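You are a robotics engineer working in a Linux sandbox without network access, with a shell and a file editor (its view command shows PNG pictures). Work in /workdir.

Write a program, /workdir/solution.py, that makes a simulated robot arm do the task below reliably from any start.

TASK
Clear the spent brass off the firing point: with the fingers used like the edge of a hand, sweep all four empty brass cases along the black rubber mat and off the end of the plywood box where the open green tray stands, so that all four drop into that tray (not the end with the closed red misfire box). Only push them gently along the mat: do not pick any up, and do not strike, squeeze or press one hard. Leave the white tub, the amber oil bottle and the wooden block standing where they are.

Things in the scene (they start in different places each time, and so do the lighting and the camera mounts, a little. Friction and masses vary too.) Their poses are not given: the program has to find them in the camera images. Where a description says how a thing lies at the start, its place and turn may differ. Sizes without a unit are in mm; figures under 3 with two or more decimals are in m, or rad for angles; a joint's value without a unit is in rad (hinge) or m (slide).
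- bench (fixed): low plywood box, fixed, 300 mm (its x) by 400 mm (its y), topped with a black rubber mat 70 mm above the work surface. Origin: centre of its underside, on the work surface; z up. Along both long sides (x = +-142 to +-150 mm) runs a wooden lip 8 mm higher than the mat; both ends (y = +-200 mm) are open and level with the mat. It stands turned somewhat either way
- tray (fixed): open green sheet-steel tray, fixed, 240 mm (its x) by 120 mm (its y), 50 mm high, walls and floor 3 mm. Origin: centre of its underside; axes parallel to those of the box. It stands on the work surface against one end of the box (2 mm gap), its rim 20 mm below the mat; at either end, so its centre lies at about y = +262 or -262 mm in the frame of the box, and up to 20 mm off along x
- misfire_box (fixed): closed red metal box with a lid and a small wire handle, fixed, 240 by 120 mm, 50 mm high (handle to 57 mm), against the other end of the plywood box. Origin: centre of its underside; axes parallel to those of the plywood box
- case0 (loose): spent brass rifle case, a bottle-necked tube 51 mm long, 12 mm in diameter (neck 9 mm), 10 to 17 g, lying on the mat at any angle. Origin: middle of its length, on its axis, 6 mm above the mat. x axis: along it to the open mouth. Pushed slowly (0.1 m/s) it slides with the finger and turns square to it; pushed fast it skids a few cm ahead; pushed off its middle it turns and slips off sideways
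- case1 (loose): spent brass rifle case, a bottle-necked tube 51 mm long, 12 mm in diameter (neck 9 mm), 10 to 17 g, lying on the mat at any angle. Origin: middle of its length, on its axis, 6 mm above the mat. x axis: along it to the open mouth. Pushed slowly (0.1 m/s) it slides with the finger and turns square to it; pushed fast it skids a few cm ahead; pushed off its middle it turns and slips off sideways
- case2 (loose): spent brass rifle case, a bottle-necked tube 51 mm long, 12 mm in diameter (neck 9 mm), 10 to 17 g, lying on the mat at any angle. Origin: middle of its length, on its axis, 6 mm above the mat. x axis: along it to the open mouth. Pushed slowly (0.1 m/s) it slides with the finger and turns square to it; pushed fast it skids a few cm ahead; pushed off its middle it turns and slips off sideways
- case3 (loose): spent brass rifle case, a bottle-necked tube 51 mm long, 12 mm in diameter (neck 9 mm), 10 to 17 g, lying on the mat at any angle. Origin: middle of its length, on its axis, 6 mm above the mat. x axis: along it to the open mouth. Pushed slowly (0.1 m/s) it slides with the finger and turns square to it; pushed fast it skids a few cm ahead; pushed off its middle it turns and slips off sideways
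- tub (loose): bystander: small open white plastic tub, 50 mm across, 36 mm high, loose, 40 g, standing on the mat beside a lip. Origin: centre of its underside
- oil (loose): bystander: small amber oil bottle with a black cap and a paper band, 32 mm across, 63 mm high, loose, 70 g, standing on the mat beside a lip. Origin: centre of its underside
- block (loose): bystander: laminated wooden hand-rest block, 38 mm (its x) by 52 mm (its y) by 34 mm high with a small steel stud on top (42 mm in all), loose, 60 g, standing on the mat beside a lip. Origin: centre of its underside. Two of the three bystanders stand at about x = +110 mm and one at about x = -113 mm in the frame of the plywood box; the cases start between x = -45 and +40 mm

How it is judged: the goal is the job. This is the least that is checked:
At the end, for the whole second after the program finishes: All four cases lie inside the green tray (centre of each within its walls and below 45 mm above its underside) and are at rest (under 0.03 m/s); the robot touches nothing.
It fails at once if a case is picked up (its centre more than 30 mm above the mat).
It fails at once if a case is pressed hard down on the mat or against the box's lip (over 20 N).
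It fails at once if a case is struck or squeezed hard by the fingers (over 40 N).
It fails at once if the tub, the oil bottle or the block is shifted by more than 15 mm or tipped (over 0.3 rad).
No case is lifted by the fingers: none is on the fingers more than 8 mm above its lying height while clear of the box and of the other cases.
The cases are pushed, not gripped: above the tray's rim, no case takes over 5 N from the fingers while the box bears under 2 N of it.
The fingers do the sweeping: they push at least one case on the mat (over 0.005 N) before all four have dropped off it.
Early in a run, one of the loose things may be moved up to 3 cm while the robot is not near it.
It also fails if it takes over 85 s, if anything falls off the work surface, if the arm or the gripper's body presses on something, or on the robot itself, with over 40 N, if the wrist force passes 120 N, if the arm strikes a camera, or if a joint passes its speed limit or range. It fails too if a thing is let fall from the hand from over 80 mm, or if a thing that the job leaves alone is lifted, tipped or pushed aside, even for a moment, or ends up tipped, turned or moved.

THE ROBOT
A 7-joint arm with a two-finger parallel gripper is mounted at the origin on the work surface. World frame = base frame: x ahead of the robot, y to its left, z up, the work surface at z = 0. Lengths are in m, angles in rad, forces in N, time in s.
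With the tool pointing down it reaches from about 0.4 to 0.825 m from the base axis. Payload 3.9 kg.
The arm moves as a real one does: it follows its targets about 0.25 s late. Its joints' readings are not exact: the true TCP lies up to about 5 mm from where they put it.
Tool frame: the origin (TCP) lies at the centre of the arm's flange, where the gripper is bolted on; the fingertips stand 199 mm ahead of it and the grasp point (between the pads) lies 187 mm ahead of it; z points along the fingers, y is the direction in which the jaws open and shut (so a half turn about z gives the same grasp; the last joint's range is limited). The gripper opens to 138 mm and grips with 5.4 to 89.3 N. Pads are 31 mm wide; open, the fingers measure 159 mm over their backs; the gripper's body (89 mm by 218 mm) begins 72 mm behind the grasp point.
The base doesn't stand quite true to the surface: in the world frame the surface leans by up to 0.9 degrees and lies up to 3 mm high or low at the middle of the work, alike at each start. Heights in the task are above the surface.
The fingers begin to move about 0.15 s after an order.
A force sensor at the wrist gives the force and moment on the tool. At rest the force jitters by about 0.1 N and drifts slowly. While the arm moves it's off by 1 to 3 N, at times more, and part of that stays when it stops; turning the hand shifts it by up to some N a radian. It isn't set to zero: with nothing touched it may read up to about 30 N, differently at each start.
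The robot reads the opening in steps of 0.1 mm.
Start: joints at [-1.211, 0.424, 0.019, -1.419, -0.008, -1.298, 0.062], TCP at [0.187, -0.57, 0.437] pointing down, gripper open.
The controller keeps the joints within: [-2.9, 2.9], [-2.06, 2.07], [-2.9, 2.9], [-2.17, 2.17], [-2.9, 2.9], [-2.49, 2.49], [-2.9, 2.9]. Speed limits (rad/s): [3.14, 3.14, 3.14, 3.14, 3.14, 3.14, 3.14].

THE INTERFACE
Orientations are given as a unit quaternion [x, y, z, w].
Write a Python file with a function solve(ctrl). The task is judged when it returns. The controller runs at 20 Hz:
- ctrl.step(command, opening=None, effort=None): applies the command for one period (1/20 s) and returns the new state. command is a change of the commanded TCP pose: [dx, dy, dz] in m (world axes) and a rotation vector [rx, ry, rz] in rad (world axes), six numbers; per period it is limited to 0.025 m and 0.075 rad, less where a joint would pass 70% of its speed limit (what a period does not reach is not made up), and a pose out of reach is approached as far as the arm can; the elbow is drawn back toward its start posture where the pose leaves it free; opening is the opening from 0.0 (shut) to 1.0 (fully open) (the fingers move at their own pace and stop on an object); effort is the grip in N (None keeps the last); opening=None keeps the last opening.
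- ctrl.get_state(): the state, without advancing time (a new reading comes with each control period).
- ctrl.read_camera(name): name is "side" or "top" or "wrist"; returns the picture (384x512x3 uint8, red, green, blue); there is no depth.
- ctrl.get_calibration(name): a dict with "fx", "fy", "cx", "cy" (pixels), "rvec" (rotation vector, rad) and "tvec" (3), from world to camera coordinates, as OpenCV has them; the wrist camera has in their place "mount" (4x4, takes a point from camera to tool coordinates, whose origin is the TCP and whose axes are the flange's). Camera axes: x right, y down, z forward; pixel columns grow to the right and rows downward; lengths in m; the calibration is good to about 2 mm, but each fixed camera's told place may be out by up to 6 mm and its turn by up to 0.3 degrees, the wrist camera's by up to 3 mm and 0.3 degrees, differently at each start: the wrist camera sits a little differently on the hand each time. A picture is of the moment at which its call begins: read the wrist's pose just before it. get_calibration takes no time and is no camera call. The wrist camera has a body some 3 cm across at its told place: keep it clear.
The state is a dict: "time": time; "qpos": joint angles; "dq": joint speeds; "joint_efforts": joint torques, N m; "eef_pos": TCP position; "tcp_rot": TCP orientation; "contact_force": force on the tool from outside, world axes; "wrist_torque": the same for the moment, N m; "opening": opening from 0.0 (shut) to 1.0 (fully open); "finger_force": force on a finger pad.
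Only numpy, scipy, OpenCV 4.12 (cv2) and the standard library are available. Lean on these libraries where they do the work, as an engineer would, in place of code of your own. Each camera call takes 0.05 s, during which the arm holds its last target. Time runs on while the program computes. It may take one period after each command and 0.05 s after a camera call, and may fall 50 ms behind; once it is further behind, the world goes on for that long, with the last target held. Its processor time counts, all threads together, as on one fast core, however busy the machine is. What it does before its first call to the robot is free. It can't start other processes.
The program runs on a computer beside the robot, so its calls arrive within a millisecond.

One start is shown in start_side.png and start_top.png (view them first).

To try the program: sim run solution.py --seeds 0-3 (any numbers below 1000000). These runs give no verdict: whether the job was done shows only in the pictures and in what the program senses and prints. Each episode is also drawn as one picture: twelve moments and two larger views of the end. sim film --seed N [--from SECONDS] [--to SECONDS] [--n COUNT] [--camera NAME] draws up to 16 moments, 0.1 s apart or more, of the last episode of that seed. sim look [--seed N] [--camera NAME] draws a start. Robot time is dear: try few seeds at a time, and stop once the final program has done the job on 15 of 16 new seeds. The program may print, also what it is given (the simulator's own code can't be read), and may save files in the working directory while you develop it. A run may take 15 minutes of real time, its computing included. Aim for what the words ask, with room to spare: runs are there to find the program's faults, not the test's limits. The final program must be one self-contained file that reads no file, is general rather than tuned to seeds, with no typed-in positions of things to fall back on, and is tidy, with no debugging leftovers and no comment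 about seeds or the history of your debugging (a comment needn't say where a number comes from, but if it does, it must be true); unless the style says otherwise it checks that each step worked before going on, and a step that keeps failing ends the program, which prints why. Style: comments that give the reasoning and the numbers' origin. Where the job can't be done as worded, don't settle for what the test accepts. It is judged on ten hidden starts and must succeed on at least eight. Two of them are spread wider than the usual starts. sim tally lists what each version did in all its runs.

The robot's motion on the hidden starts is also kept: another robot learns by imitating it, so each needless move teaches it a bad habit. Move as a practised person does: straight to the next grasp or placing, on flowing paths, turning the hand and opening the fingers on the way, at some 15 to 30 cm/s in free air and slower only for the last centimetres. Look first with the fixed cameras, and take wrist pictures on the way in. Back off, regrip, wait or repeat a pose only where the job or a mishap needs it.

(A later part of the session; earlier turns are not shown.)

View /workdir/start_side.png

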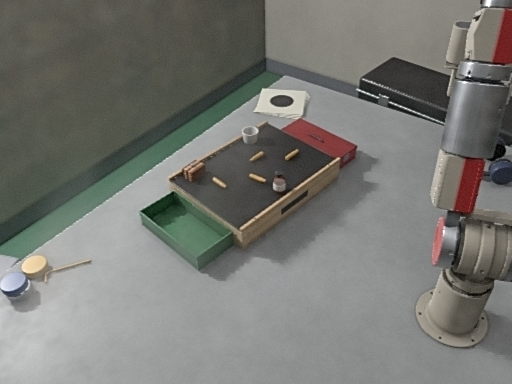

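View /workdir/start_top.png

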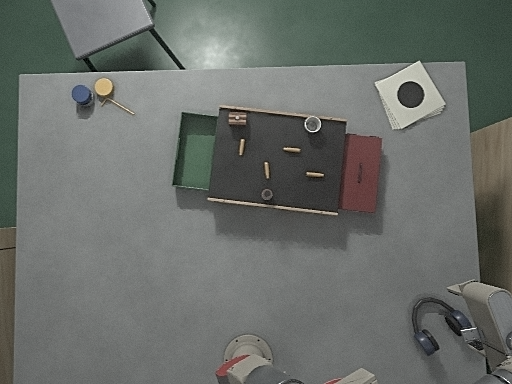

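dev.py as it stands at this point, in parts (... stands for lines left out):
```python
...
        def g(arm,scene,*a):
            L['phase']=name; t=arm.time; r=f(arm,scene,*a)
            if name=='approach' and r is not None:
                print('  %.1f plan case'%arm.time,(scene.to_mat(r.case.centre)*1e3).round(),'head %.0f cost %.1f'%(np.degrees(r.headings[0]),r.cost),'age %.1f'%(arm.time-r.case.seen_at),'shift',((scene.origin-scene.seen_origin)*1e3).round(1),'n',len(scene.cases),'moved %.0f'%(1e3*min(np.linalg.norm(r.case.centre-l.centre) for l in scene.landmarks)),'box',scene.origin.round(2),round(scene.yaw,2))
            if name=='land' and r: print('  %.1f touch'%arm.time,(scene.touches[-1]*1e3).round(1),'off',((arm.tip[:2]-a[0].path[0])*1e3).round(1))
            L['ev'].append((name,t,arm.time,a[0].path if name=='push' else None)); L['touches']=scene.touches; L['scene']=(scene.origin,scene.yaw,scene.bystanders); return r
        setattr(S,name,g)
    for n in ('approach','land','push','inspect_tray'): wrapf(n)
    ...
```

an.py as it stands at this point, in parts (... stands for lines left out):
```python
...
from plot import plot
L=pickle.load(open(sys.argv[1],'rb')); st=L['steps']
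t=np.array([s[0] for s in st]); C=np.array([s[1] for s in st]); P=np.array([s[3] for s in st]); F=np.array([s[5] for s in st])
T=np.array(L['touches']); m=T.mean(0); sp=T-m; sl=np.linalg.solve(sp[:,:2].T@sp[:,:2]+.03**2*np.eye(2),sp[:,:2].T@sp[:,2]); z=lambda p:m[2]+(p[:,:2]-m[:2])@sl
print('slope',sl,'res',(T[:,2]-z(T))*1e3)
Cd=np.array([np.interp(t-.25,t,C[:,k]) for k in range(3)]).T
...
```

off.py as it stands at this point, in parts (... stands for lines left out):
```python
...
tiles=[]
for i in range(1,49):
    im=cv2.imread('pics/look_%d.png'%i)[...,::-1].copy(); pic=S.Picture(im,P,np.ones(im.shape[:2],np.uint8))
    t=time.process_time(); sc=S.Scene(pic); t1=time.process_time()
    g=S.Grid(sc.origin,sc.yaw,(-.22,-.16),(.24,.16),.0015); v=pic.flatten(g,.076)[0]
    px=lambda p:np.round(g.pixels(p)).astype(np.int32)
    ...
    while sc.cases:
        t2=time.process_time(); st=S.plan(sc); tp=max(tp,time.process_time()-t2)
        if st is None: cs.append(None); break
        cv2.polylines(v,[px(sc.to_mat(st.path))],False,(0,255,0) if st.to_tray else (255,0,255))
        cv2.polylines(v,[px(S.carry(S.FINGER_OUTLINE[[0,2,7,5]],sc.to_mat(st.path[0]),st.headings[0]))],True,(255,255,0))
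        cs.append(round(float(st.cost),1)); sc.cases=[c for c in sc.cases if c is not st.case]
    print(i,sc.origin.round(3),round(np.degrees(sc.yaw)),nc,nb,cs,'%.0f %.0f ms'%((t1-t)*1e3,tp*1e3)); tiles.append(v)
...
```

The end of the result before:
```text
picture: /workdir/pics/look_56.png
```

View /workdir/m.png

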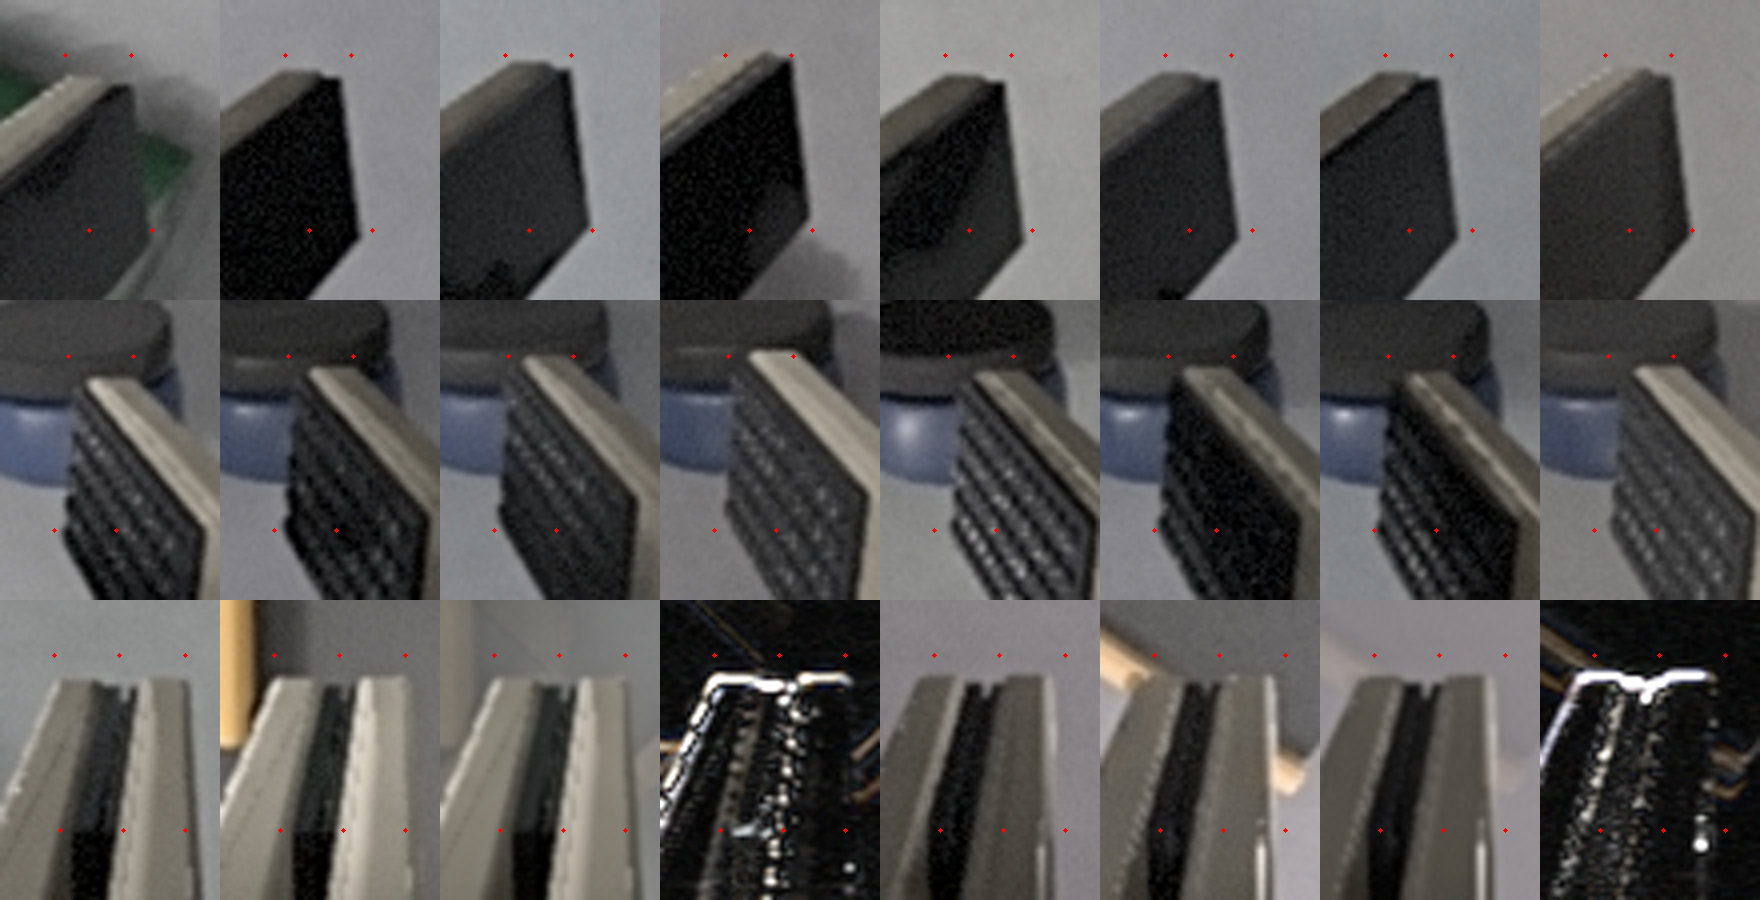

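```bash
cd /workdir; cp solution.py v1.py; python3 - <<'E'
s=open('solution.py').read()
def rep(a,b,n=1):
    global s
    assert s.count(a)>=1,a
    s=s.replace(a,b)
def between(a,b,new):
    global s
    i=s.index(a); j=s.index(b,i) if b else len(s); s=s[:i]+new+s[j:]

between('The fingers stay shut','Frames:','''The fingers stay shut, and the flat back of one of them is the "edge of the hand".
A case stays on that face only while it lies along it, so each case gets one stroke:
the hand comes down beside the case, parallel to it, and pushes it along a curve that
swings it round towards the tray. The case nearest the tray goes first, which leaves
the way clear for the next.

The top camera finds the box and what stands on it. The wrist camera places each case
on the way in and keeps the finger behind it during the stroke. One touch on the first
way down gives the height of the mat.

''')
between('# Motion (m, s, rad).','class Failure','''# The surface's lean (dz/dx, dz/dy), which is alike at each start, from a plane fitted to
# fingertip touches across the mat. It is worth about 1 mm over a stroke.
LEAN = np.array([0.0058, -0.0031])
# A case rests on its 40 mm body, not its neck, so it drags behind the middle of its length.
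HEFT_OFFSET = 0.004

# Motion (m, s, rad).
LAG = 0.25
TRAVEL_SPEED, TRAVEL_ACCEL = 0.28, 0.6
TURN_SPEED, TURN_ACCEL = 1.25, 4.0      # the controller allows 1.5 rad/s
PUSH_SPEED = 0.09       # a case stays with the finger at 0.1 m/s and skids ahead if faster
MEET_SPEED = 0.05       # at which the finger first meets the case
PUSH_TURN_SPEED = 0.8
PUSH_ACCEL = 0.15
FEEL_SPEED = 0.012      # the arm's lag then carries it 3 mm on; it yields at some 7 N/mm
# Fingertips over the mat. The arm holds a height to about 3 mm, so this keeps them off the
# rubber, on which they would stick and jump, and no higher than about the cases' axis.
SWEEP_HEIGHT = 0.0038
CLEAR_HEIGHT = 0.022    # passes over a 12 mm case
RETURN_HEIGHT = 0.045
OVER_HEIGHT = BOTTLE_HEIGHT + 0.025
MAT_DOUBT = 0.011       # of the untouched mat's height: joint readings 5, surface 3, lean 3 mm
TOUCH_FORCE = 3.0       # N; moving slowly, the reading wanders by about 1 N
JAM_FORCE = 12.0        # N; a case slides with under 0.2 N and must never take 20 N


''')
rep('''    usable: np.ndarray          # 1 where the picture shows the scene, 0 where the hand
''','''    usable: np.ndarray          # 1 where the picture shows the scene, 0 where the hand
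    brass_saturation: int       # the least that counts as brass in this camera
''')
between('def beside_hand','def disc','''def finger_pixels(calibration, points):
    """Where points given in the tool frame fall in the wrist picture."""
    projection = intrinsics(calibration) @ np.linalg.inv(calibration["mount"])[:3]
    pixels = np.column_stack([points, np.ones(len(points))]) @ projection.T
    return pixels[:, :2] / pixels[:, 2:]


def beside_hand(calibration, shape):
    """Mask of the wrist picture without the shut fingers and the gripper's body."""
    root = FINGER_LENGTH - 0.084        # where the body begins
    slack = 0.002                       # for what is left of the error in the camera's place
    corners = np.round(finger_pixels(calibration, [
        (sx * (FACE_HALF + slack), sy * (FACE_OFFSET + slack), z)
        for sx in (1, -1) for sy in (1, -1) for z in (root, FINGER_LENGTH)])).astype(np.int32)
    mask = np.ones(shape, np.uint8)
    cv2.fillConvexPoly(mask, cv2.convexHull(corners), 0)
    mask[corners[0, 1]:] = 0            # the fingers' slides and the body fill the rest
    return mask


def remount(told, images):
    """The wrist calibration, shifted so that the fingertips are where the pictures show them.

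    The told place may put a case 4 mm wrong along the finger's face, which is much of the
    margin in a turn. The fingertips' near edge is the edge that all the pictures share.
    """
    (left, row), (right, _), (_, row_1mm) = finger_pixels(told, [
        (FACE_HALF, -FACE_OFFSET, FINGER_LENGTH), (FACE_HALF, FACE_OFFSET, FINGER_LENGTH),
        (FACE_HALF - 0.001, FACE_OFFSET, FINGER_LENGTH)])
    first = round(row) - 8              # 8 pixels are 5 mm
    window = np.s_[first:first + 17, round(left):round(right)]
    edges = [np.abs(cv2.Sobel(image[window], cv2.CV_32F, 0, 1)).sum(axis=2) for image in images]
    seen_row = first + np.argmax(np.median(edges, axis=0).mean(axis=1))
    mount = np.array(told["mount"])
    mount[0, 3] += 0.001 * (seen_row - row) / (row_1mm - row)
    return {**told, "mount": mount}


''')
rep('def brass_mask(view, grid):','def brass_mask(picture, view, grid):')
rep('''    ridge = ridges(view[..., 0], grid) * (cv2.inRange(hsv, (8, 38, 50), (35, 255, 255)) > 0)
''','''    yellow = cv2.inRange(hsv, (8, picture.brass_saturation, 50), (35, 255, 255)) > 0
    ridge = ridges(view[..., 0], grid) * yellow
''')
rep('''    yaw: float              # of its axis, world, to within half a turn
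    seen_at: float = -1.0   # time of the wrist picture it comes from, if any
''','''    yaw: float              # world, from base to mouth (only the wrist camera tells which)
    seen_at: float = -1.0   # time of the wrist picture it comes from, if any

    @property
    def heft(self):
        """The point behind which a push moves the case without turning it."""
        return self.centre - HEFT_OFFSET * unit(self.yaw)

    def spine(self, count):
        return self.centre + np.linspace(-CASE_HALF, CASE_HALF, count)[:, None] * unit(self.yaw)


def fit_case(points):
    """The case whose outline these points (m) fill, or None if they are the wrong shape."""
    middle = points.mean(axis=0)
    variances, directions = np.linalg.eigh(np.cov(points.T))
    thickness, length = np.sqrt(12 * variances)     # of an evenly filled rectangle
    if not (0.038 < length < 0.062 and thickness < 0.019):
        return None
    axis = directions[:, 1]
    along = (points - middle) @ axis
    low, high = np.percentile(along, (1, 99))
    # The neck is the end with less brass in its last 11 mm.
    to_mouth = axis if np.sum(along > high - 0.011) < np.sum(along < low + 0.011) else -axis
    return Case(middle + axis * (low + high) / 2, np.arctan2(to_mouth[1], to_mouth[0]))
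''')
between('        for rod in split_rods(points) if','def find_box','''        cases += map(fit_case, split_rods(points) if area > 1.5 * case_area else [points])
    return [case for case in cases if case is not None]


''')
between('    def __init__(self, top):','    def grid(self','''    def __init__(self, first_pictures):
        top = first_pictures["top"]
        self.seen_origin, self.yaw = find_box(top)      # as the top camera has it
        self.origin = self.seen_origin.copy()           # as the arm has it
        self.axes = self.grid(self.origin).axes
        self.touch = None                               # where the fingertips felt the mat
        self.bystanders = []
        self.cases = self.cases_from_afar(top)
        self.first_pictures = first_pictures
        self.first_outlines = self.find_bystanders(top)
        self.bystanders = list(self.first_outlines)
        self.map_clearance()
        self.landmarks = list(self.cases)
        self.landmark_shifts = {}

''')
between('    def mat_height','    def find_bystanders','''    def mat_height(self, world):
        """Height of the mat at this place, as the arm reads it."""
        if self.touch is None:
            return MAT_Z
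        return self.touch[2] + (world - self.touch[:2]) @ LEAN

''')
rep('''            tips = self.to_mat(case.centre + np.outer((-1, 1), unit(case.yaw)) * CASE_HALF)
            cv2.line(stands_out, *map(tuple, np.round(grid.pixels(tips)).astype(int)), 0, 11)
''','''            ends = np.round(grid.pixels(self.to_mat(case.spine(2)))).astype(int)
            cv2.line(stands_out, *map(tuple, ends), 0, round(0.022 / grid.cell))
''')
rep('''        ends = round(float(grid.pixels((0.008 - MAT_END, 0))[0]))
        stands_out[:, :ends] = stands_out[:, -ends:] = 0
''','''        beyond = round(float(grid.pixels((0.008 - MAT_END, 0))[0]))     # tray and red box
        stands_out[:, :beyond] = stands_out[:, -beyond:] = 0
''')
rep('''    def map_clearance(self):
        """Tabulate the distance from each place to the nearest bystander or lip."""''','''    def follow_bystanders(self, name, picture):
        """Find each bystander again, up to 30 mm from where this fixed camera first saw it.

        One that the arm hides matches nowhere, and is left where it was last seen.
        """
        for index, outline in enumerate(self.first_outlines):
            low, high = outline.min(axis=0), outline.max(axis=0)
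            views = [source.flatten(Grid(self.seen_origin, self.yaw, low - margin, high + margin,
                                         0.002), MAT_Z + 0.020)[0]
                     for source, margin in ((picture, 0.036), (self.first_pictures[name], 0.002))]
            _, score, _, place = cv2.minMaxLoc(cv2.matchTemplate(*views, cv2.TM_CCOEFF_NORMED))
            moved = outline + np.array(place) * 0.002 - 0.034
            if score > 0.8 and np.linalg.norm(moved[0] - self.bystanders[index][0]) > 0.005:
                print("a bystander has been moved")
                self.bystanders[index] = moved
                self.map_clearance()

    def map_clearance(self):
        """Tabulate the distance from each place to the nearest bystander."""''')
rep("brass = brass_mask(view, grid) & valid\n        cases","brass = brass_mask(picture, view, grid) & valid\n        cases")
rep("self.survey(wrist, grid, float(self.mat_height(hand_xy)))","self.survey(wrist, grid, self.mat_height(hand_xy))")
rep("grid = self.grid(self.origin, 0.0015)","grid = self.grid(self.origin, 0.001)")

between('@dataclass\nclass Stroke','# --------------------------------------------------------------------------- the arm','''PATH_STEP = 0.004
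SEATING = 0.006     # straight push before a turn, for the case to settle on the face
RUN_OUT = 0.020     # past the end of the mat: 6 mm to roll off, the rest for errors of sight
NUDGE_LENGTH = 0.040
# A pushed case turns on a radius of about (25 mm)^2 over the lever of the push, and the face's
# edge gives a lever of only 15 mm. In a turn the finger therefore moves to the outside, which
# puts that edge at the end of the case.
TURN_BIAS = 0.008
WIDE_RADIUS, TIGHT_RADIUS = 0.045, 0.035
# Points round the shut fingers, as (ahead, left) of their centre.
FINGER_OUTLINE = np.array([(a * FACE_OFFSET, b * FACE_HALF)
                           for a in (-1, 0, 1) for b in (-1, 0, 1) if a or b])


@dataclass
class Course:
    """A case being pushed, in the mat frame. The planner runs many at once, as arrays."""
    place: np.ndarray       # of the case's heft
    heading: np.ndarray
    bias: np.ndarray        # the fingers' centre is this far to the left of the case
    standoff: np.ndarray    # and this far behind it
    lane: np.ndarray        # the line along the mat into which it is steered
    radius: np.ndarray      # of the tightest turn; infinite for a straight push
    travel: float = 0.0

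    @property
    def hand(self):
        return (self.place - self.standoff[..., None] * unit(self.heading)
                + self.bias[..., None] * unit(self.heading + np.pi / 2))

    @property
    def curvature(self):
        """Head for the lane 0.1 m further on, and ease out of the turn over 20 mm."""
        wanted = np.clip((self.lane - self.place[..., 1]) / 0.10, -0.5, 0.5)
        return np.clip((wanted - self.heading) / 0.020, -1 / self.radius, 1 / self.radius)

    @property
    def turn_bias(self):
        return -TURN_BIAS * np.clip(self.curvature * WIDE_RADIUS, -1, 1)

    def advanced(self, step):
        heading, bias = self.heading, self.bias
        if self.travel >= SEATING:
            heading = heading + step * self.curvature
            change = np.clip(self.turn_bias - bias, -0.25 * step, 0.25 * step)
            bias = bias + change * np.isfinite(self.radius)
        return replace(self, place=self.place + step * unit(heading), heading=heading, bias=bias,
                       travel=self.travel + step)

    def pick(self, index):
        return Course(*(values[index, ...] for values in astuple(self)[:-1]))


@dataclass
class Stroke:
    case: Case
    course: Course          # at the moment the finger meets the case
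    gap: float              # the fingers land this far short of that
    landing: np.ndarray     # world
    to_tray: bool           # False: only a nudge out of a tight spot
    cost: float


def carry(points, places, headings):
    """Points given as (ahead, left), placed at each pose."""
    return (places[..., None, :] + points[..., :1] * unit(headings)[..., None, :]
            + points[..., 1:] * unit(headings + np.pi / 2)[..., None, :])


def case_distance(scene, cases, points):
    """Distance from points (mat frame) to the nearest of these cases."""
    distance = np.full(points.shape[:-1], np.inf)
    for case in cases:
        offset, axis = points - scene.to_mat(case.centre), unit(case.yaw - scene.yaw)
        along = np.clip(offset @ axis, -CASE_HALF + 0.003, CASE_HALF - 0.003)
        distance = np.minimum(distance, np.linalg.norm(offset - along[..., None] * axis, axis=-1))
    return distance - CASE_RADIUS


def crowding(distance, wanted):
    return np.clip(1 - distance / wanted, 0, 1) ** 2


def best_stroke(scene, case, courses, gaps, costs, to_tray):
    """Play out these courses for a case and take the cheapest safe one, or None.

    Costs are in radians of turning, or what is as bad.
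    """
    length = MAT_END + RUN_OUT - courses.place[:, 0].min() + 0.12 if to_tray else NUDGE_LENGTH
    states = [courses]
    for _ in range(round(length / PATH_STEP)):
        states.append(states[-1].advanced(PATH_STEP))
    places, headings, hands = (np.array([getattr(state, name) for state in states[::2]])
                               for name in ("place", "heading", "hand"))
    on_mat = places[..., 0] < MAT_END + RUN_OUT

    def least(values):
        return np.where(on_mat, values, np.inf).min(axis=0)

    # The case is taken to keep the attitude to the finger with which it starts.
    offsets = scene.to_mat(case.spine(5)) - courses.place[:, None]
    spine = np.stack([np.sum(offsets * unit(courses.heading + turn)[:, None], axis=-1)
                      for turn in (0, np.pi / 2)], axis=-1)
    case_room = scene.clearance(carry(spine, places, headings)).min(axis=-1) - CASE_RADIUS
    landings = hands[0] - gaps[:, None] * unit(headings[0])
    footprint = carry(FINGER_OUTLINE, landings, headings[0])
    fingers = carry(FINGER_OUTLINE, hands, headings)
    finger_room = np.minimum(least(scene.clearance(fingers).min(axis=-1)),
                             scene.clearance(footprint).min(axis=-1))
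    others = [other for other in scene.cases if other is not case]
    landing_room = case_distance(scene, others, footprint).min(axis=-1)
    passing_room = least(case_distance(scene, others, fingers[..., -3:, :]).min(axis=-1))
    world = scene.to_world(np.concatenate([landings[None], hands[1:]]))
    radii = np.linalg.norm(world, axis=-1)
    overreach = np.maximum(-least(np.minimum(radii - REACH[0], REACH[1] - radii)), 0)
    # The last joint turns by the tool's yaw less the base's, and stops at 2.9 rad.
    twist = -least(-np.abs(scene.tool_yaw(headings) - np.arctan2(world[..., 1], world[..., 0])))
    turning = np.sum(np.abs(np.diff(headings, axis=0)) * on_mat[1:], axis=0)

    costs = (costs + turning + 8 * crowding(finger_room, 0.025)
             + 8 * crowding(least(case_room), 0.025) + 6 * crowding(landing_room, 0.020)
             + 2 * crowding(passing_room, 0.015) + 100 * overreach)
    # A case that already lies close to something must at least not be pushed closer.
    unsafe = ((finger_room < 0.007) | (least(case_room) < np.minimum(0.005, case_room[0] - 0.002))
              | (landing_room < 0.007) | (twist > 2.6))
    if to_tray:
        # The whole case must leave over the tray, wherever within its play that stands.
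        wide = -least(-np.abs(places[..., 1]) * (places[..., 0] > MAT_END - 0.01))
        unsafe |= wide > TRAY_HALF_WIDTH - TRAY_OFFSET - CASE_HALF
    else:
        costs += 8 * crowding(case_room[-1], 0.060)
        unsafe |= np.abs(places[-1, :, 0]) > MAT_END - 0.020
    best = int(np.argmin(np.where(unsafe, np.inf, costs)))
    if unsafe[best]:
        return None
    return Stroke(case, courses.pick(best), gaps[best], world[0, best], to_tray, costs[best])


def plan_sweep(scene, case, preferred):
    """A stroke that takes the case to the tray, from whichever side suits.

    Meeting the case a little askew is allowed, as it turns square to the finger by itself.
    """
    square = wrap(case.yaw - scene.yaw + np.pi / 2, np.pi)
    options = []
    for normal in square, square - np.copysign(np.pi, square):
        if abs(normal) > 2.2:
            continue
        for skew in 0.0, 0.15, 0.35:
            heading = normal - np.copysign(skew, normal)
            # The base joint hunts by up to 7 mm, along the box, so land further back that way.
            roomy = 0.011 + 0.006 * abs(np.cos(heading))
            for radius, gap, cost in ((WIDE_RADIUS, roomy, 0.0), (TIGHT_RADIUS, roomy, 0.8),
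                                      (WIDE_RADIUS, 0.008, 0.8)):
                options += [(heading, lane, radius, gap + 0.020 * np.tan(skew), cost + 8 * skew ** 2)
                            for lane in (-0.04, -0.02, 0.0, 0.02, 0.04)]
    heading, lane, radius, gaps, costs = np.array(options).T
    count = len(options)
    courses = Course(np.tile(scene.to_mat(case.heft), (count, 1)), heading, np.zeros(count),
                     np.full(count, FACE_OFFSET + CASE_RADIUS), lane, radius)
    courses.bias = courses.turn_bias
    if preferred is not None:
        costs += 1.5 * np.abs(heading - preferred)
    return best_stroke(scene, case, courses, gaps, costs, True)


def plan_nudge(scene, case, preferred):
    """A short straight push, at any angle and on any part, for a case that is hemmed in."""
    heading, along = (values.ravel() for values in np.meshgrid(
        wrap(case.yaw - scene.yaw + np.arange(16) * np.pi / 8), (-0.03, -0.015, 0, 0.015, 0.03)))
    bias = along * np.sin(case.yaw - scene.yaw - heading)
    offsets = (case.spine(18) - case.heft) @ scene.axes
    behind, left = -unit(heading) @ offsets.T, unit(heading + np.pi / 2) @ offsets.T
    in_way = np.abs(left - bias[:, None]) < FACE_HALF + CASE_RADIUS
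    standoff = np.where(in_way, behind, -CASE_HALF).max(axis=1) + CASE_RADIUS + FACE_OFFSET
    count = len(heading)
    courses = Course(np.tile(scene.to_mat(case.heft), (count, 1)), heading, bias, standoff,
                     np.zeros(count), np.full(count, np.inf))
    costs = 6 + 0.5 * np.abs(heading) + 60 * np.abs(bias)
    if preferred is not None:
        costs += 1.5 * np.abs(heading - preferred)
    return best_stroke(scene, case, courses, np.full(count, 0.011), costs, False)


def plan(scene, previous=None):
    """The next stroke: for the case nearest the tray, unless that one is hemmed in.

    The case and the side of a previous plan are favoured, so that the hand does not dither
    on its way in.
    """
    def same(case):
        return previous is not None and np.linalg.norm(case.centre - previous.case.centre) < 0.045

    strokes = []
    for case in sorted(scene.cases, key=lambda c: -scene.to_mat(c.centre)[0] - 0.03 * same(c)):
        preferred = previous.course.heading if same(case) else None
        sweep = plan_sweep(scene, case, preferred)
        if sweep is not None and sweep.cost < 7:
            return sweep
        strokes += [sweep, plan_nudge(scene, case, preferred)]
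    return min((stroke for stroke in strokes if stroke is not None),
               key=lambda stroke: stroke.cost - same(stroke.case), default=None)


''')
rep("from dataclasses import dataclass","from dataclasses import astuple, dataclass, replace")
between('    LAG_WEIGHTS =','    def __init__(self, ctrl)','''    # How the arm's position follows the commands of 7 to 3 periods ago.
    LAG_WEIGHTS = np.array([0.05, 0.2, 0.35, 0.25, 0.15])
    # Share of the tracking error in x, y and z taken up per period. Slow as a rule, so as not
    # to feed the joints' hunting; quick in z just over the mat, where turning the wrist makes
    # the arm sink by up to 4 mm; none in z where the mat may be what holds the arm back.
    FREE, LOW, TOUCHING = np.array([(0.04, 0.04, 0.05), (0.04, 0.04, 0.25), (0.04, 0.04, 0.0)])

''')
rep('''        self.wrist_mask = None
''','''        self.told_wrist, self.first_wrist_images, self.wrist_mask = self.calibration["wrist"], [], None
''')
rep("        self.tilt_trim = np.zeros(3)\n","")
between('    def look(self, name):','        """Command one period','''    def look(self, name):
        self.read(self.ctrl.get_state())
        image = self.ctrl.read_camera(name)
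        if name == "wrist":
            if len(self.first_wrist_images) < 9:
                self.first_wrist_images.append(image)
                self.calibration[name] = remount(self.told_wrist, self.first_wrist_images)
                self.wrist_mask = beside_hand(self.calibration[name], image.shape[:2])
            tool = np.eye(4)
            tool[:3, :3], tool[:3, 3] = self.rotation, self.state["eef_pos"]
            pose = np.linalg.inv(tool @ self.calibration[name]["mount"])[:3]
            # Close up, brass has a saturation of about 110 and the fingers up to 45.
            usable, saturation = self.wrist_mask, 60
        else:
            calibration = self.calibration[name]
            pose = np.column_stack([Rotation.from_rotvec(calibration["rvec"]).as_matrix(),
                                    calibration["tvec"]])
            # From afar, the blur of colour leaves brass about 55.
            usable, saturation = np.ones(image.shape[:2], np.uint8), 28
        self.read(self.ctrl.get_state())
        return Picture(image, intrinsics(self.calibration[name]) @ pose, usable, saturation)

    def send(self, target, yaw, gain):
''')
rep('''"""Command one period. trim=False where the mat may be what holds the arm back."""''','''"""Command one period, within the controller's 25 mm and 0.075 rad."""''')
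between('        if trim:\n','        """One period towards','''        error = self.tip - self.LAG_WEIGHTS @ self.history[:5]
        self.trim = limited(self.trim + gain * (error - self.trim), 0.025)

    def glide(self, goal, yaw, speed=TRAVEL_SPEED, climb=0.2, gain=FREE):
''')
rep('''        self.send(self.target + step,
                  self.yaw + advance(yaw - self.yaw, self.yaw_rate, TURN_SPEED, TURN_ACCEL))''','''        turn = advance(yaw - self.yaw, self.yaw_rate, TURN_SPEED, TURN_ACCEL)
        self.send(self.target + step, self.yaw + turn, gain)''')
between('def approach(','def around_base','''def approach(arm, scene):
    """Fly to just above the landing place, replanning from pictures taken on the way.

    Returns the stroke to make from there, or None if no case turns out to be left.
    """
    began = arm.time
    stroke = plan(scene)
    looked_at = -np.inf
    cameras = ["side", "wrist", "top"] if scene.touch is not None else ["top"]
    far = True
    while stroke is not None:
        landing, yaw = stroke.landing, scene.tool_yaw(stroke.course.heading)
        distance = np.linalg.norm(landing - arm.target[:2])
        confirmed = stroke.case.seen_at >= began
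        # What is left of the travel or, if that takes longer, of the turn.
        remaining = max(distance, 0.08 * abs(yaw - arm.yaw) - 0.004)
        mat = scene.mat_height(landing)
        lowest = CLEAR_HEIGHT if scene.touch is not None else CLEAR_HEIGHT + 0.006
        if confirmed and remaining < 0.004 and arm.target[2] < mat + lowest + 0.008:
            return stroke
        if arm.time > began + 9:        # twice the longest flight
            raise Failure("the wrist camera does not find the case where it should be")

        far = far and arm.target[2] > mat + RETURN_HEIGHT + 0.02
        height = min(lowest + 0.7 * remaining, arm.target[2] - mat if far else RETURN_HEIGHT)
        if not confirmed and distance < 0.04:
            height = OVER_HEIGHT        # from higher up the fingers hide less
        # Stay above the bystanders until the rest of the way is clear of them. The planner
        # has already passed the landing place itself.
        way = scene.to_mat(np.linspace(arm.target[:2], landing, 40))
        room = scene.bystander_distance(way)
        speed = TRAVEL_SPEED
        blocked = room < min(0.034, room[-1] - 0.003)
        if blocked.any():
            height = max(height, OVER_HEIGHT)
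            if arm.target[2] < mat + OVER_HEIGHT - 0.012:
                speed = min(speed, 2.5 * distance * np.argmax(blocked) / len(way))
        arm.glide(np.r_[around_base(arm.target[:2], landing), mat + height], yaw, speed)

        # A picture every fourth period. The wrist's are read for shut fingers, which take 0.8 s.
        if (distance < 0.35 and (remaining > 0.012 or not confirmed)
                and arm.time > max(looked_at + 0.17, 0.9)):
            looked_at = arm.time
            camera = cameras.pop() if cameras else "wrist"
            if camera == "wrist":
                scene.update(arm.look(camera), arm.tip[:2], looked_at)
            else:
                scene.follow_bystanders(camera, arm.look(camera))
            stroke = plan(scene, stroke)
    if scene.cases:
        raise Failure("the fingers cannot get behind any case without touching something")
    return None


''')
between('def land(','def rise(','''def feel_mat(arm, scene, landing, yaw):
    """Lower the fingers until they touch the mat, and note its height. False if they meet
    something too high to be the mat.

    The strokes must run within 3 mm of the right height, which neither the cameras nor the
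    joint readings can give; a touch does.
    """
    forces = [arm.force[2]]
    while arm.tip[2] > MAT_Z - MAT_DOUBT - 0.003:
        above = max(arm.target[2] - MAT_Z - MAT_DOUBT, 0)
        slow = arm.tip[2] < MAT_Z + MAT_DOUBT
        arm.glide(np.r_[landing, 0.0], yaw, climb=FEEL_SPEED + 5 * above,
                  gain=arm.TOUCHING if slow else arm.FREE)
        forces.append(arm.force[2])
        # Measured against the recent past, as the sensor's zero shifts with every move.
        if forces[-1] - np.median(forces[-12:]) > (TOUCH_FORCE if slow else 2 * TOUCH_FORCE):
            if slow:
                scene.touch = arm.tip.copy()
            return slow
    raise Failure("the fingers feel no mat where it should be")


def land(arm, scene, stroke):
    """Bring the fingertips to sweeping height. False if something is in the way."""
    landing, yaw = stroke.landing, scene.tool_yaw(stroke.course.heading)
    free_force = arm.force[2]
    if scene.touch is None:
        if not feel_mat(arm, scene, landing, yaw):
            return False
        # Come off the rubber at once, and right off it before moving along.
        arm.target = np.r_[arm.target[:2], scene.touch[2] + SWEEP_HEIGHT]
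        touched_at = arm.time
        while arm.tip[2] < scene.touch[2] + 0.0004 and arm.time < touched_at + 1.5:
            arm.send(arm.target, yaw, arm.LOW if arm.time > touched_at + LAG else arm.TOUCHING)
        return arm.tip[2] >= scene.touch[2] + 0.0004
    sweep_z = scene.mat_height(landing) + SWEEP_HEIGHT
    began = arm.time
    while arm.tip[2] > sweep_z + 0.005:
        arm.glide(np.r_[landing, sweep_z], yaw, climb=0.06, gain=arm.LOW)
        if arm.force[2] - free_force > 2 * TOUCH_FORCE or arm.time > began + 2:
            return False
    return True


def case_on_face(arm, scene, base_outward):
    """How far the case's heft lies to the left of the fingers' centre; None if it is not there.

    The finger can hide much of the case, so this goes by the end nearest the camera, which
    looks on from the tool's x side. base_outward says which end that is.
    """
    arm.read(arm.ctrl.get_state())
    heading = scene.yaw + arm.measured_yaw - scene.tool_yaw(0)
    camera_side = np.sign(np.sin(arm.measured_yaw - heading))       # +1: on the left
    grid = Grid(arm.tip[:2], heading, (-0.02, -0.07), (0.08, 0.07), 0.001)
    picture = arm.look("wrist")
    view, valid = picture.flatten(grid, scene.mat_height(grid.origin) + CASE_RADIUS)
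    brass = brass_mask(picture, view, grid) & valid
    count, labels = cv2.connectedComponents(brass.astype(np.uint8))
    blobs = [grid.local(np.argwhere(labels == label)[:, ::-1]) for label in range(1, count)]
    blobs = [blob for blob in blobs if len(blob) > 15]
    misses = [np.linalg.norm(blob - (FACE_OFFSET + CASE_RADIUS, 0), axis=1).min() for blob in blobs]
    if not blobs or min(misses) > 0.030:
        return None
    end = np.max(camera_side * blobs[int(np.argmin(misses))][:, 1])
    return camera_side * (end - CASE_HALF + (HEFT_OFFSET if base_outward else -HEFT_OFFSET))


def push(arm, scene, stroke):
    """Make the stroke, keeping the finger behind the case. Returns what went wrong, or None."""
    course = stroke.course.advanced(-stroke.gap)
    base_outward = np.cos(stroke.case.yaw - scene.tool_yaw(course.heading)) < 0
    forces = [arm.force]
    past = [(arm.time, float(course.bias), 0.0)]    # time, bias, sideways correction made
    looked_at = arm.time
    speed = corrected = wanted = 0.0
    misses = 0
    while course.place[0] < MAT_END + RUN_OUT if stroke.to_tray else course.travel < NUDGE_LENGTH:
        curvature = abs(course.curvature)
        top_speed = min(PUSH_SPEED, PUSH_TURN_SPEED / max(curvature, 1e-6))
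        if course.travel < SEATING:
            top_speed = min(MEET_SPEED, top_speed + 1.5 * max(-course.travel, 0))
        speed = min(speed + PUSH_ACCEL * arm.dt, top_speed)
        step = speed * arm.dt
        course = course.advanced(step)
        sidestep = np.clip(wanted - corrected, -0.45 * step, 0.45 * step)
        course.place = course.place + sidestep * unit(course.heading + np.pi / 2)
        corrected += sidestep
        hand = scene.to_world(course.hand)
        arm.send(np.r_[hand, scene.mat_height(hand) + SWEEP_HEIGHT],
                 scene.tool_yaw(course.heading), arm.LOW)
        past.append((arm.time, float(course.bias), corrected))

        forces.append(arm.force)
        if np.linalg.norm(arm.force - np.median(forces[-20:], axis=0)) > JAM_FORCE:
            return "the fingers met resistance"
        if scene.clearance(carry(FINGER_OUTLINE, course.hand, course.heading)).min() < 0.004:
            return "the stroke strayed towards a bystander"

        # Watch more often in a turn, and not once the case is tipping over the edge.
        if (stroke.to_tray and course.travel > 0 and course.place[0] < MAT_END
                and arm.time > looked_at + (0.17 if curvature > 4 else 0.32)):
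            looked_at = arm.time
            offset = case_on_face(arm, scene, base_outward)
            misses = misses + 1 if offset is None or abs(offset) > FACE_HALF + 0.005 else 0
            if misses == 2:
                return "the case slipped off the finger"
            if offset is not None:
                # The picture shows the outcome of what was commanded one lag ago. Errors of
                # 2 mm and less are the arm's hunting.
                times, biases, corrections = np.array(past).T
                error = offset + np.interp(looked_at - LAG, times, biases)
                wanted = (np.interp(looked_at - LAG, times, corrections)
                          + 0.8 * (error - np.clip(error, -0.002, 0.002)))
    return None


''')
between('def inspect_tray','def solve','''def inspect_tray(arm, scene):
    """Wait until the brass in the tray lies still. Returns how many cases' worth is in view."""
    half = np.array([TRAY_HALF_DEPTH + 0.005, TRAY_HALF_WIDTH + TRAY_OFFSET])
    grid = Grid(scene.to_world(np.array([TRAY_MIDDLE, 0])), scene.yaw, -half, half, 0.0015)
    z = scene.mat_height(grid.origin) - MAT_Z + TRAY_FLOOR_Z + CASE_RADIUS
    could_be = None
    for _ in range(12):
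        picture = arm.look("wrist")
        view, valid = picture.flatten(grid, z)
        brass = brass_mask(picture, view, grid) & valid
        if could_be is not None and np.sum(brass & ~could_be) < 12:
            break
        # Under 3 mm in a quarter of a second is well below 0.03 m/s.
        could_be = (cv2.dilate(brass.astype(np.uint8), disc(0.007, grid)) > 0) | ~valid
        for _ in range(4):
            arm.glide(arm.target, arm.yaw)
    return brass.sum() * grid.cell ** 2 / (4 * CASE_HALF * CASE_RADIUS)


def clear_mat(arm):
    scene = Scene({name: arm.look(name) for name in ("side", "top")})
    print(f"found {len(scene.cases)} cases and {len(scene.bystanders)} bystanders")
    setbacks = 0
    while True:
        if arm.time > TIME_LIMIT - 15:      # the longest stroke, its approach and the end
            raise Failure("there is no time for another stroke")
        stroke = approach(arm, scene)
        if stroke is None:
            rise(arm, scene, 0.10)
            search_mat(arm, scene)
            if not scene.cases:
                break
            continue
        if land(arm, scene, stroke):
            scene.cases = [case for case in scene.cases if case is not stroke.case]
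            trouble = push(arm, scene, stroke)
        else:
            trouble = "something was in the way of the fingers"
        if trouble is None and stroke.to_tray:
            print(f"{arm.time:.1f} s: swept a case off the end")
            continue
        print(f"{arm.time:.1f} s: {trouble or 'nudged a case into the open'}")
        setbacks += 1
        if setbacks > 7:
            raise Failure("the strokes keep failing")
        rise(arm, scene, OVER_HEIGHT)
        search_mat(arm, scene)
    print(f"{arm.time:.1f} s: the mat is clear; {inspect_tray(arm, scene):.1f} cases in the tray")


''')
open('solution.py','w').write(s)

d=open('dev.py').read()
d=d.replace("r.headings[0]","r.course.heading").replace("if name=='land' and r: print('  %.1f touch'%arm.time,(scene.touches[-1]*1e3).round(1),'off',((arm.tip[:2]-a[0].path[0])*1e3).round(1))","if name=='land' and r: print('  %.1f land'%arm.time,(scene.touch*1e3).round(1),'off',((arm.tip[:2]-a[0].landing)*1e3).round(1),'mount %.1f'%(1e3*(arm.calibration['wrist']['mount'][0,3]-arm.told_wrist['mount'][0,3])))\n            if name=='push': print('    offs',' '.join(offs)); offs.clear()")
d=d.replace("a[0].path if name=='push' else None","None").replace("L['touches']=scene.touches","L['touch']=scene.touch; L['cal']=arm.calibration")
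d=d.replace("    def wrapf","    offs=[]; cf=S.case_on_face\n    def cf2(*a):\n        r=cf(*a)\n        if not offs: offs.append('base' if a[2] else 'neck')\n        offs.append('X' if r is None else '%.0f'%(r*1e3)); return r\n    S.case_on_face=cf2\n    def wrapf")
open('dev.py','w').write(d)
a=open('an.py').read()
i=a.index("T=np.array"); j=a.index("Cd=")
a=a[:i]+"m=L['touch']; z=lambda p:m[2]+(p[:,:2]-m[:2])@[.0058,-.0031]\n"+a[j:]
open('an.py','w').write(a)
E
sed -i 's/np.uint8))$/np.uint8),28)/; s/S.Scene(pic)/S.Scene({"top":pic})/' off.py
python3 - <<'E'
s=open('/workdir/off.py').read()
s=s.replace("        cv2.polylines(v,[px(sc.to_mat(st.path))]","        c=st.course; path=[sc.to_mat(st.landing)]\n        while c.place[0]<.22 and (st.to_tray or c.travel<.04): path.append(c.hand); c=c.advanced(.004)\n        cv2.polylines(v,[px(np.array(path))]").replace("st.path[0]","st.landing").replace("st.headings[0]","st.course.heading")
open('/workdir/off.py','w').write(s)
E
python3 off.py; cat > t.py <<'E'
import solution as S, numpy as np, cv2, pickle, glob
d=pickle.load(open(sorted(glob.glob('d/p_*'))[0],'rb')); c=d['wrist'][0]
for f in sorted(glob.glob('d/r_*')):
    L=pickle.load(open(f,'rb')); W=[p for p in L['pics'] if p[1]=='wrist']
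    print([round(1e3*(S.remount(c,[w[2] for w in W[:k]])['mount'][0,3]-c['mount'][0,3]),1) for k in range(1,10)])
    o,y,_=L['scene']; g=S.Grid(o,y,(-.2,-.138),(.2,.138),.001); m=S.beside_hand(c,(384,512))
    for w in W:
        if w[6]!='approach': continue
        p=S.Picture(w[2],w[3],m,60); v,va=p.flatten(g,.0795); cs=S.find_cases(v,S.brass_mask(p,v,g),va,g)
        print('%.1f'%w[0],'  '.join('(%.0f %.0f %.0f)'%(*(k.centre*1e3),np.degrees(k.yaw)) for k in sorted(cs,key=lambda k:k.centre[1])))
E
python3 t.py
```

View /workdir/m1.png

```text
1 [ 0.483 -0.103] -101 4 3 [0.1, 0.2, 0.3, 0.4] 106 15 ms
2 [0.474 0.04 ] -90 4 3 [1.7, 1.0, 0.7, 0.9] 95 13 ms
3 [ 0.619 -0.114] -102 4 3 [0.1, 1.0, 1.4, 2.3] 77 26 ms
4 [ 0.513 -0.067] 85 4 3 [1.2, 0.5, 1.0, 0.7] 78 17 ms
5 [0.493 0.065] 86 4 3 [0.1, 0.5, 1.5, 0.3] 78 16 ms
6 [0.574 0.127] -99 4 3 [0.1, 1.0, 1.7, 0.2] 70 17 ms
7 [0.515 0.07 ] 94 4 3 [0.2, 2.6, 0.1, 1.5] 50 22 ms
8 [0.494 0.006] 97 4 3 [1.4, 0.6, 1.0, 1.2] 46 13 ms
9 [ 0.623 -0.112] -101 4 3 [0.7, 0.9, 1.6, 1.9] 51 25 ms
10 [0.535 0.038] 79 4 3 [1.1, 0.7, 0.5, 1.7] 53 17 ms
11 [0.605 0.076] -99 4 3 [0.3, 2.4, 1.8, 1.6] 61 15 ms
12 [0.635 0.06 ] -96 4 3 [0.1, 0.8, 0.2, 2.3] 58 15 ms
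13 [0.637 0.041] 96 4 3 [0.1, 0.6, 0.4, 1.8] 53 16 ms
14 [0.542 0.115] 78 4 3 [0.2, 0.2, 0.4, 0.7] 59 10 ms
15 [ 0.522 -0.119] -93 4 3 [0.8, 0.4, 6.4, 0.1] 44 9 ms
16 [ 0.54  -0.022] 85 4 3 [2.0, 1.0, 1.7, 0.4] 47 12 ms
17 [ 0.509 -0.086] 78 4 3 [1.4, 1.0, 1.5, 1.6] 52 13 ms
18 [0.553 0.072] 79 4 3 [1.2, 0.0, 1.0, 0.4] 47 10 ms
19 [ 0.552 -0.03 ] 89 4 3 [2.1, 0.4, 0.5, 1.2] 43 25 ms
20 [0.501 0.07 ] 81 4 3 [1.9, 0.1, 0.3, 1.8] 39 13 ms
21 [ 0.556 -0.112] 93 4 3 [0.5, 0.6, 0.1, 0.5] 52 11 ms
22 [ 0.551 -0.071] -101 4 3 [0.2, 1.3, 1.0, 0.2] 56 14 ms
23 [ 0.503 -0.062] -92 4 3 [0.2, 1.5, 1.7, 1.3] 54 16 ms
24 [ 0.58  -0.141] -93 4 3 [0.2, 0.1, 1.4, 1.3] 54 13 ms
25 [ 0.609 -0.038] 93 4 3 [0.7, 1.2, 1.6, 0.3] 54 12 ms
26 [ 0.494 -0.133] -96 4 3 [1.5, 1.5, 0.0, 2.3] 56 15 ms
27 [ 0.631 -0.067] -102 4 3 [0.9, 1.5, 3.8, 1.3] 58 38 ms
28 [ 0.626 -0.086] -95 4 3 [2.9, 0.3, 0.2, 1.9] 55 11 ms
29 [0.481 0.107] 93 4 3 [0.2, 1.2, 1.7, 0.9] 52 13 ms
30 [0.502 0.   ] -93 4 3 [1.7, 0.1, 2.2, 1.3] 52 10 ms
31 [0.508 0.026] 86 4 3 [0.1, 0.2, 1.4, 0.6] 58 14 ms
32 [ 0.623 -0.099] -98 4 3 [1.4, 0.1, 1.0, 0.5] 58 14 ms
33 [0.647 0.009] 91 4 3 [0.6, 0.1, 1.2, 0.6] 52 15 ms
34 [0.559 0.082] 100 4 3 [0.1, 0.6, 2.5, 0.4] 62 13 ms
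35 [0.545 0.066] -94 4 3 [1.1, 0.2, 2.0, 0.0] 57 13 ms
36 [0.464 0.06 ] -85 4 3 [2.3, 2.1, 0.6, 1.6] 58 15 ms
37 [ 0.474 -0.102] 91 4 3 [0.9, 0.8, 0.8, 0.7] 60 10 ms
38 [0.514 0.069] 85 4 3 [0.0, 0.1, 0.6, 0.7] 70 11 ms
39 [0.572 0.041] 79 4 3 [0.3, 0.8, 1.6, 1.8] 58 34 ms
40 [0.501 0.137] 96 4 3 [0.2, 1.0, 0.8, 0.4] 55 10 ms
41 [0.537 0.059] -88 4 3 [0.2, 0.8, 0.2, 0.1] 41 9 ms
42 [ 0.525 -0.064] -84 4 3 [1.4, 1.1, 1.4, 0.3] 42 12 ms
43 [0.558 0.031] -79 4 3 [1.4, 1.2, 0.5, 0.1] 38 8 ms
44 [0.625 0.047] 96 4 3 [0.3, 0.4, 2.0, 1.2] 50 11 ms
45 [ 0.582 -0.05 ] -88 4 3 [0.2, 0.8, 1.2, 0.7] 46 12 ms
46 [0.597 0.044] -99 4 3 [1.3, 1.7, 0.3, 0.6] 74 12 ms
47 [0.544 0.031] 92 4 3 [0.2, 0.7, 1.8, 1.7] 49 25 ms
48 [ 0.618 -0.083] -87 4 3 [0.1, 0.2, 0.4, 2.6] 49 16 ms
[np.float64(4.4), np.float64(4.4), np.float64(4.4), np.float64(4.4), np.float64(4.4), np.float64(3.7), np.float64(3.7), np.float64(3.7), np.float64(3.7)]
1.1 
1.2 (533 -216 120)
1.4 (532 -217 120)
1.6 (532 -218 120)  (617 -168 -140)
1.9 (532 -219 120)  (616 -169 -140)
2.0 (615 -170 -140)
6.0 
6.2 
6.3 
6.5 (613 -175 -140)
6.8 (612 -177 -141)
11.1 (647 -279 -155)
11.3 (647 -279 -155)
11.5 (647 -279 -155)
11.7 (647 -279 -155)
11.9 (648 -279 -155)
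12.1 (648 -280 -156)
12.3 
12.5 (643 14 177)
12.7 (561 -67 111)  (643 14 177)
18.4 
18.6 
18.8 
18.9 (648 -281 -155)
24.2 
24.4 
24.6 
24.8 (641 13 176)
25.0 (641 11 176)
25.2 
[np.float64(4.4), np.float64(3.7), np.float64(3.7), np.float64(3.7), np.float64(3.7), np.float64(3.7), np.float64(3.7), np.float64(3.7), np.float64(3.7)]
1.7 
1.9 
2.1 
2.3 
2.5 (603 -2 -121)
2.7 (602 -3 -121)
6.1 
6.3 
6.5 
6.7 (635 84 140)
6.9 (635 84 141)
11.2 
11.3 
11.6 
11.8 
11.9 (557 162 -102)
12.2 (558 160 -103)
12.3 (558 158 -103)
17.2 (636 138 -104)
17.4 (635 137 -104)
17.6 (635 136 -104)  (609 255 8)
17.8 (635 134 -104)  (609 253 8)
22.6 
22.8 (710 65 57)
23.0 (710 64 -126)
23.2 (711 63 -128)  (609 256 8)
23.4 (711 62 -129)  (610 255 8)
23.6 (711 62 -129)  (610 255 9)
23.8 (711 62 -129)
```

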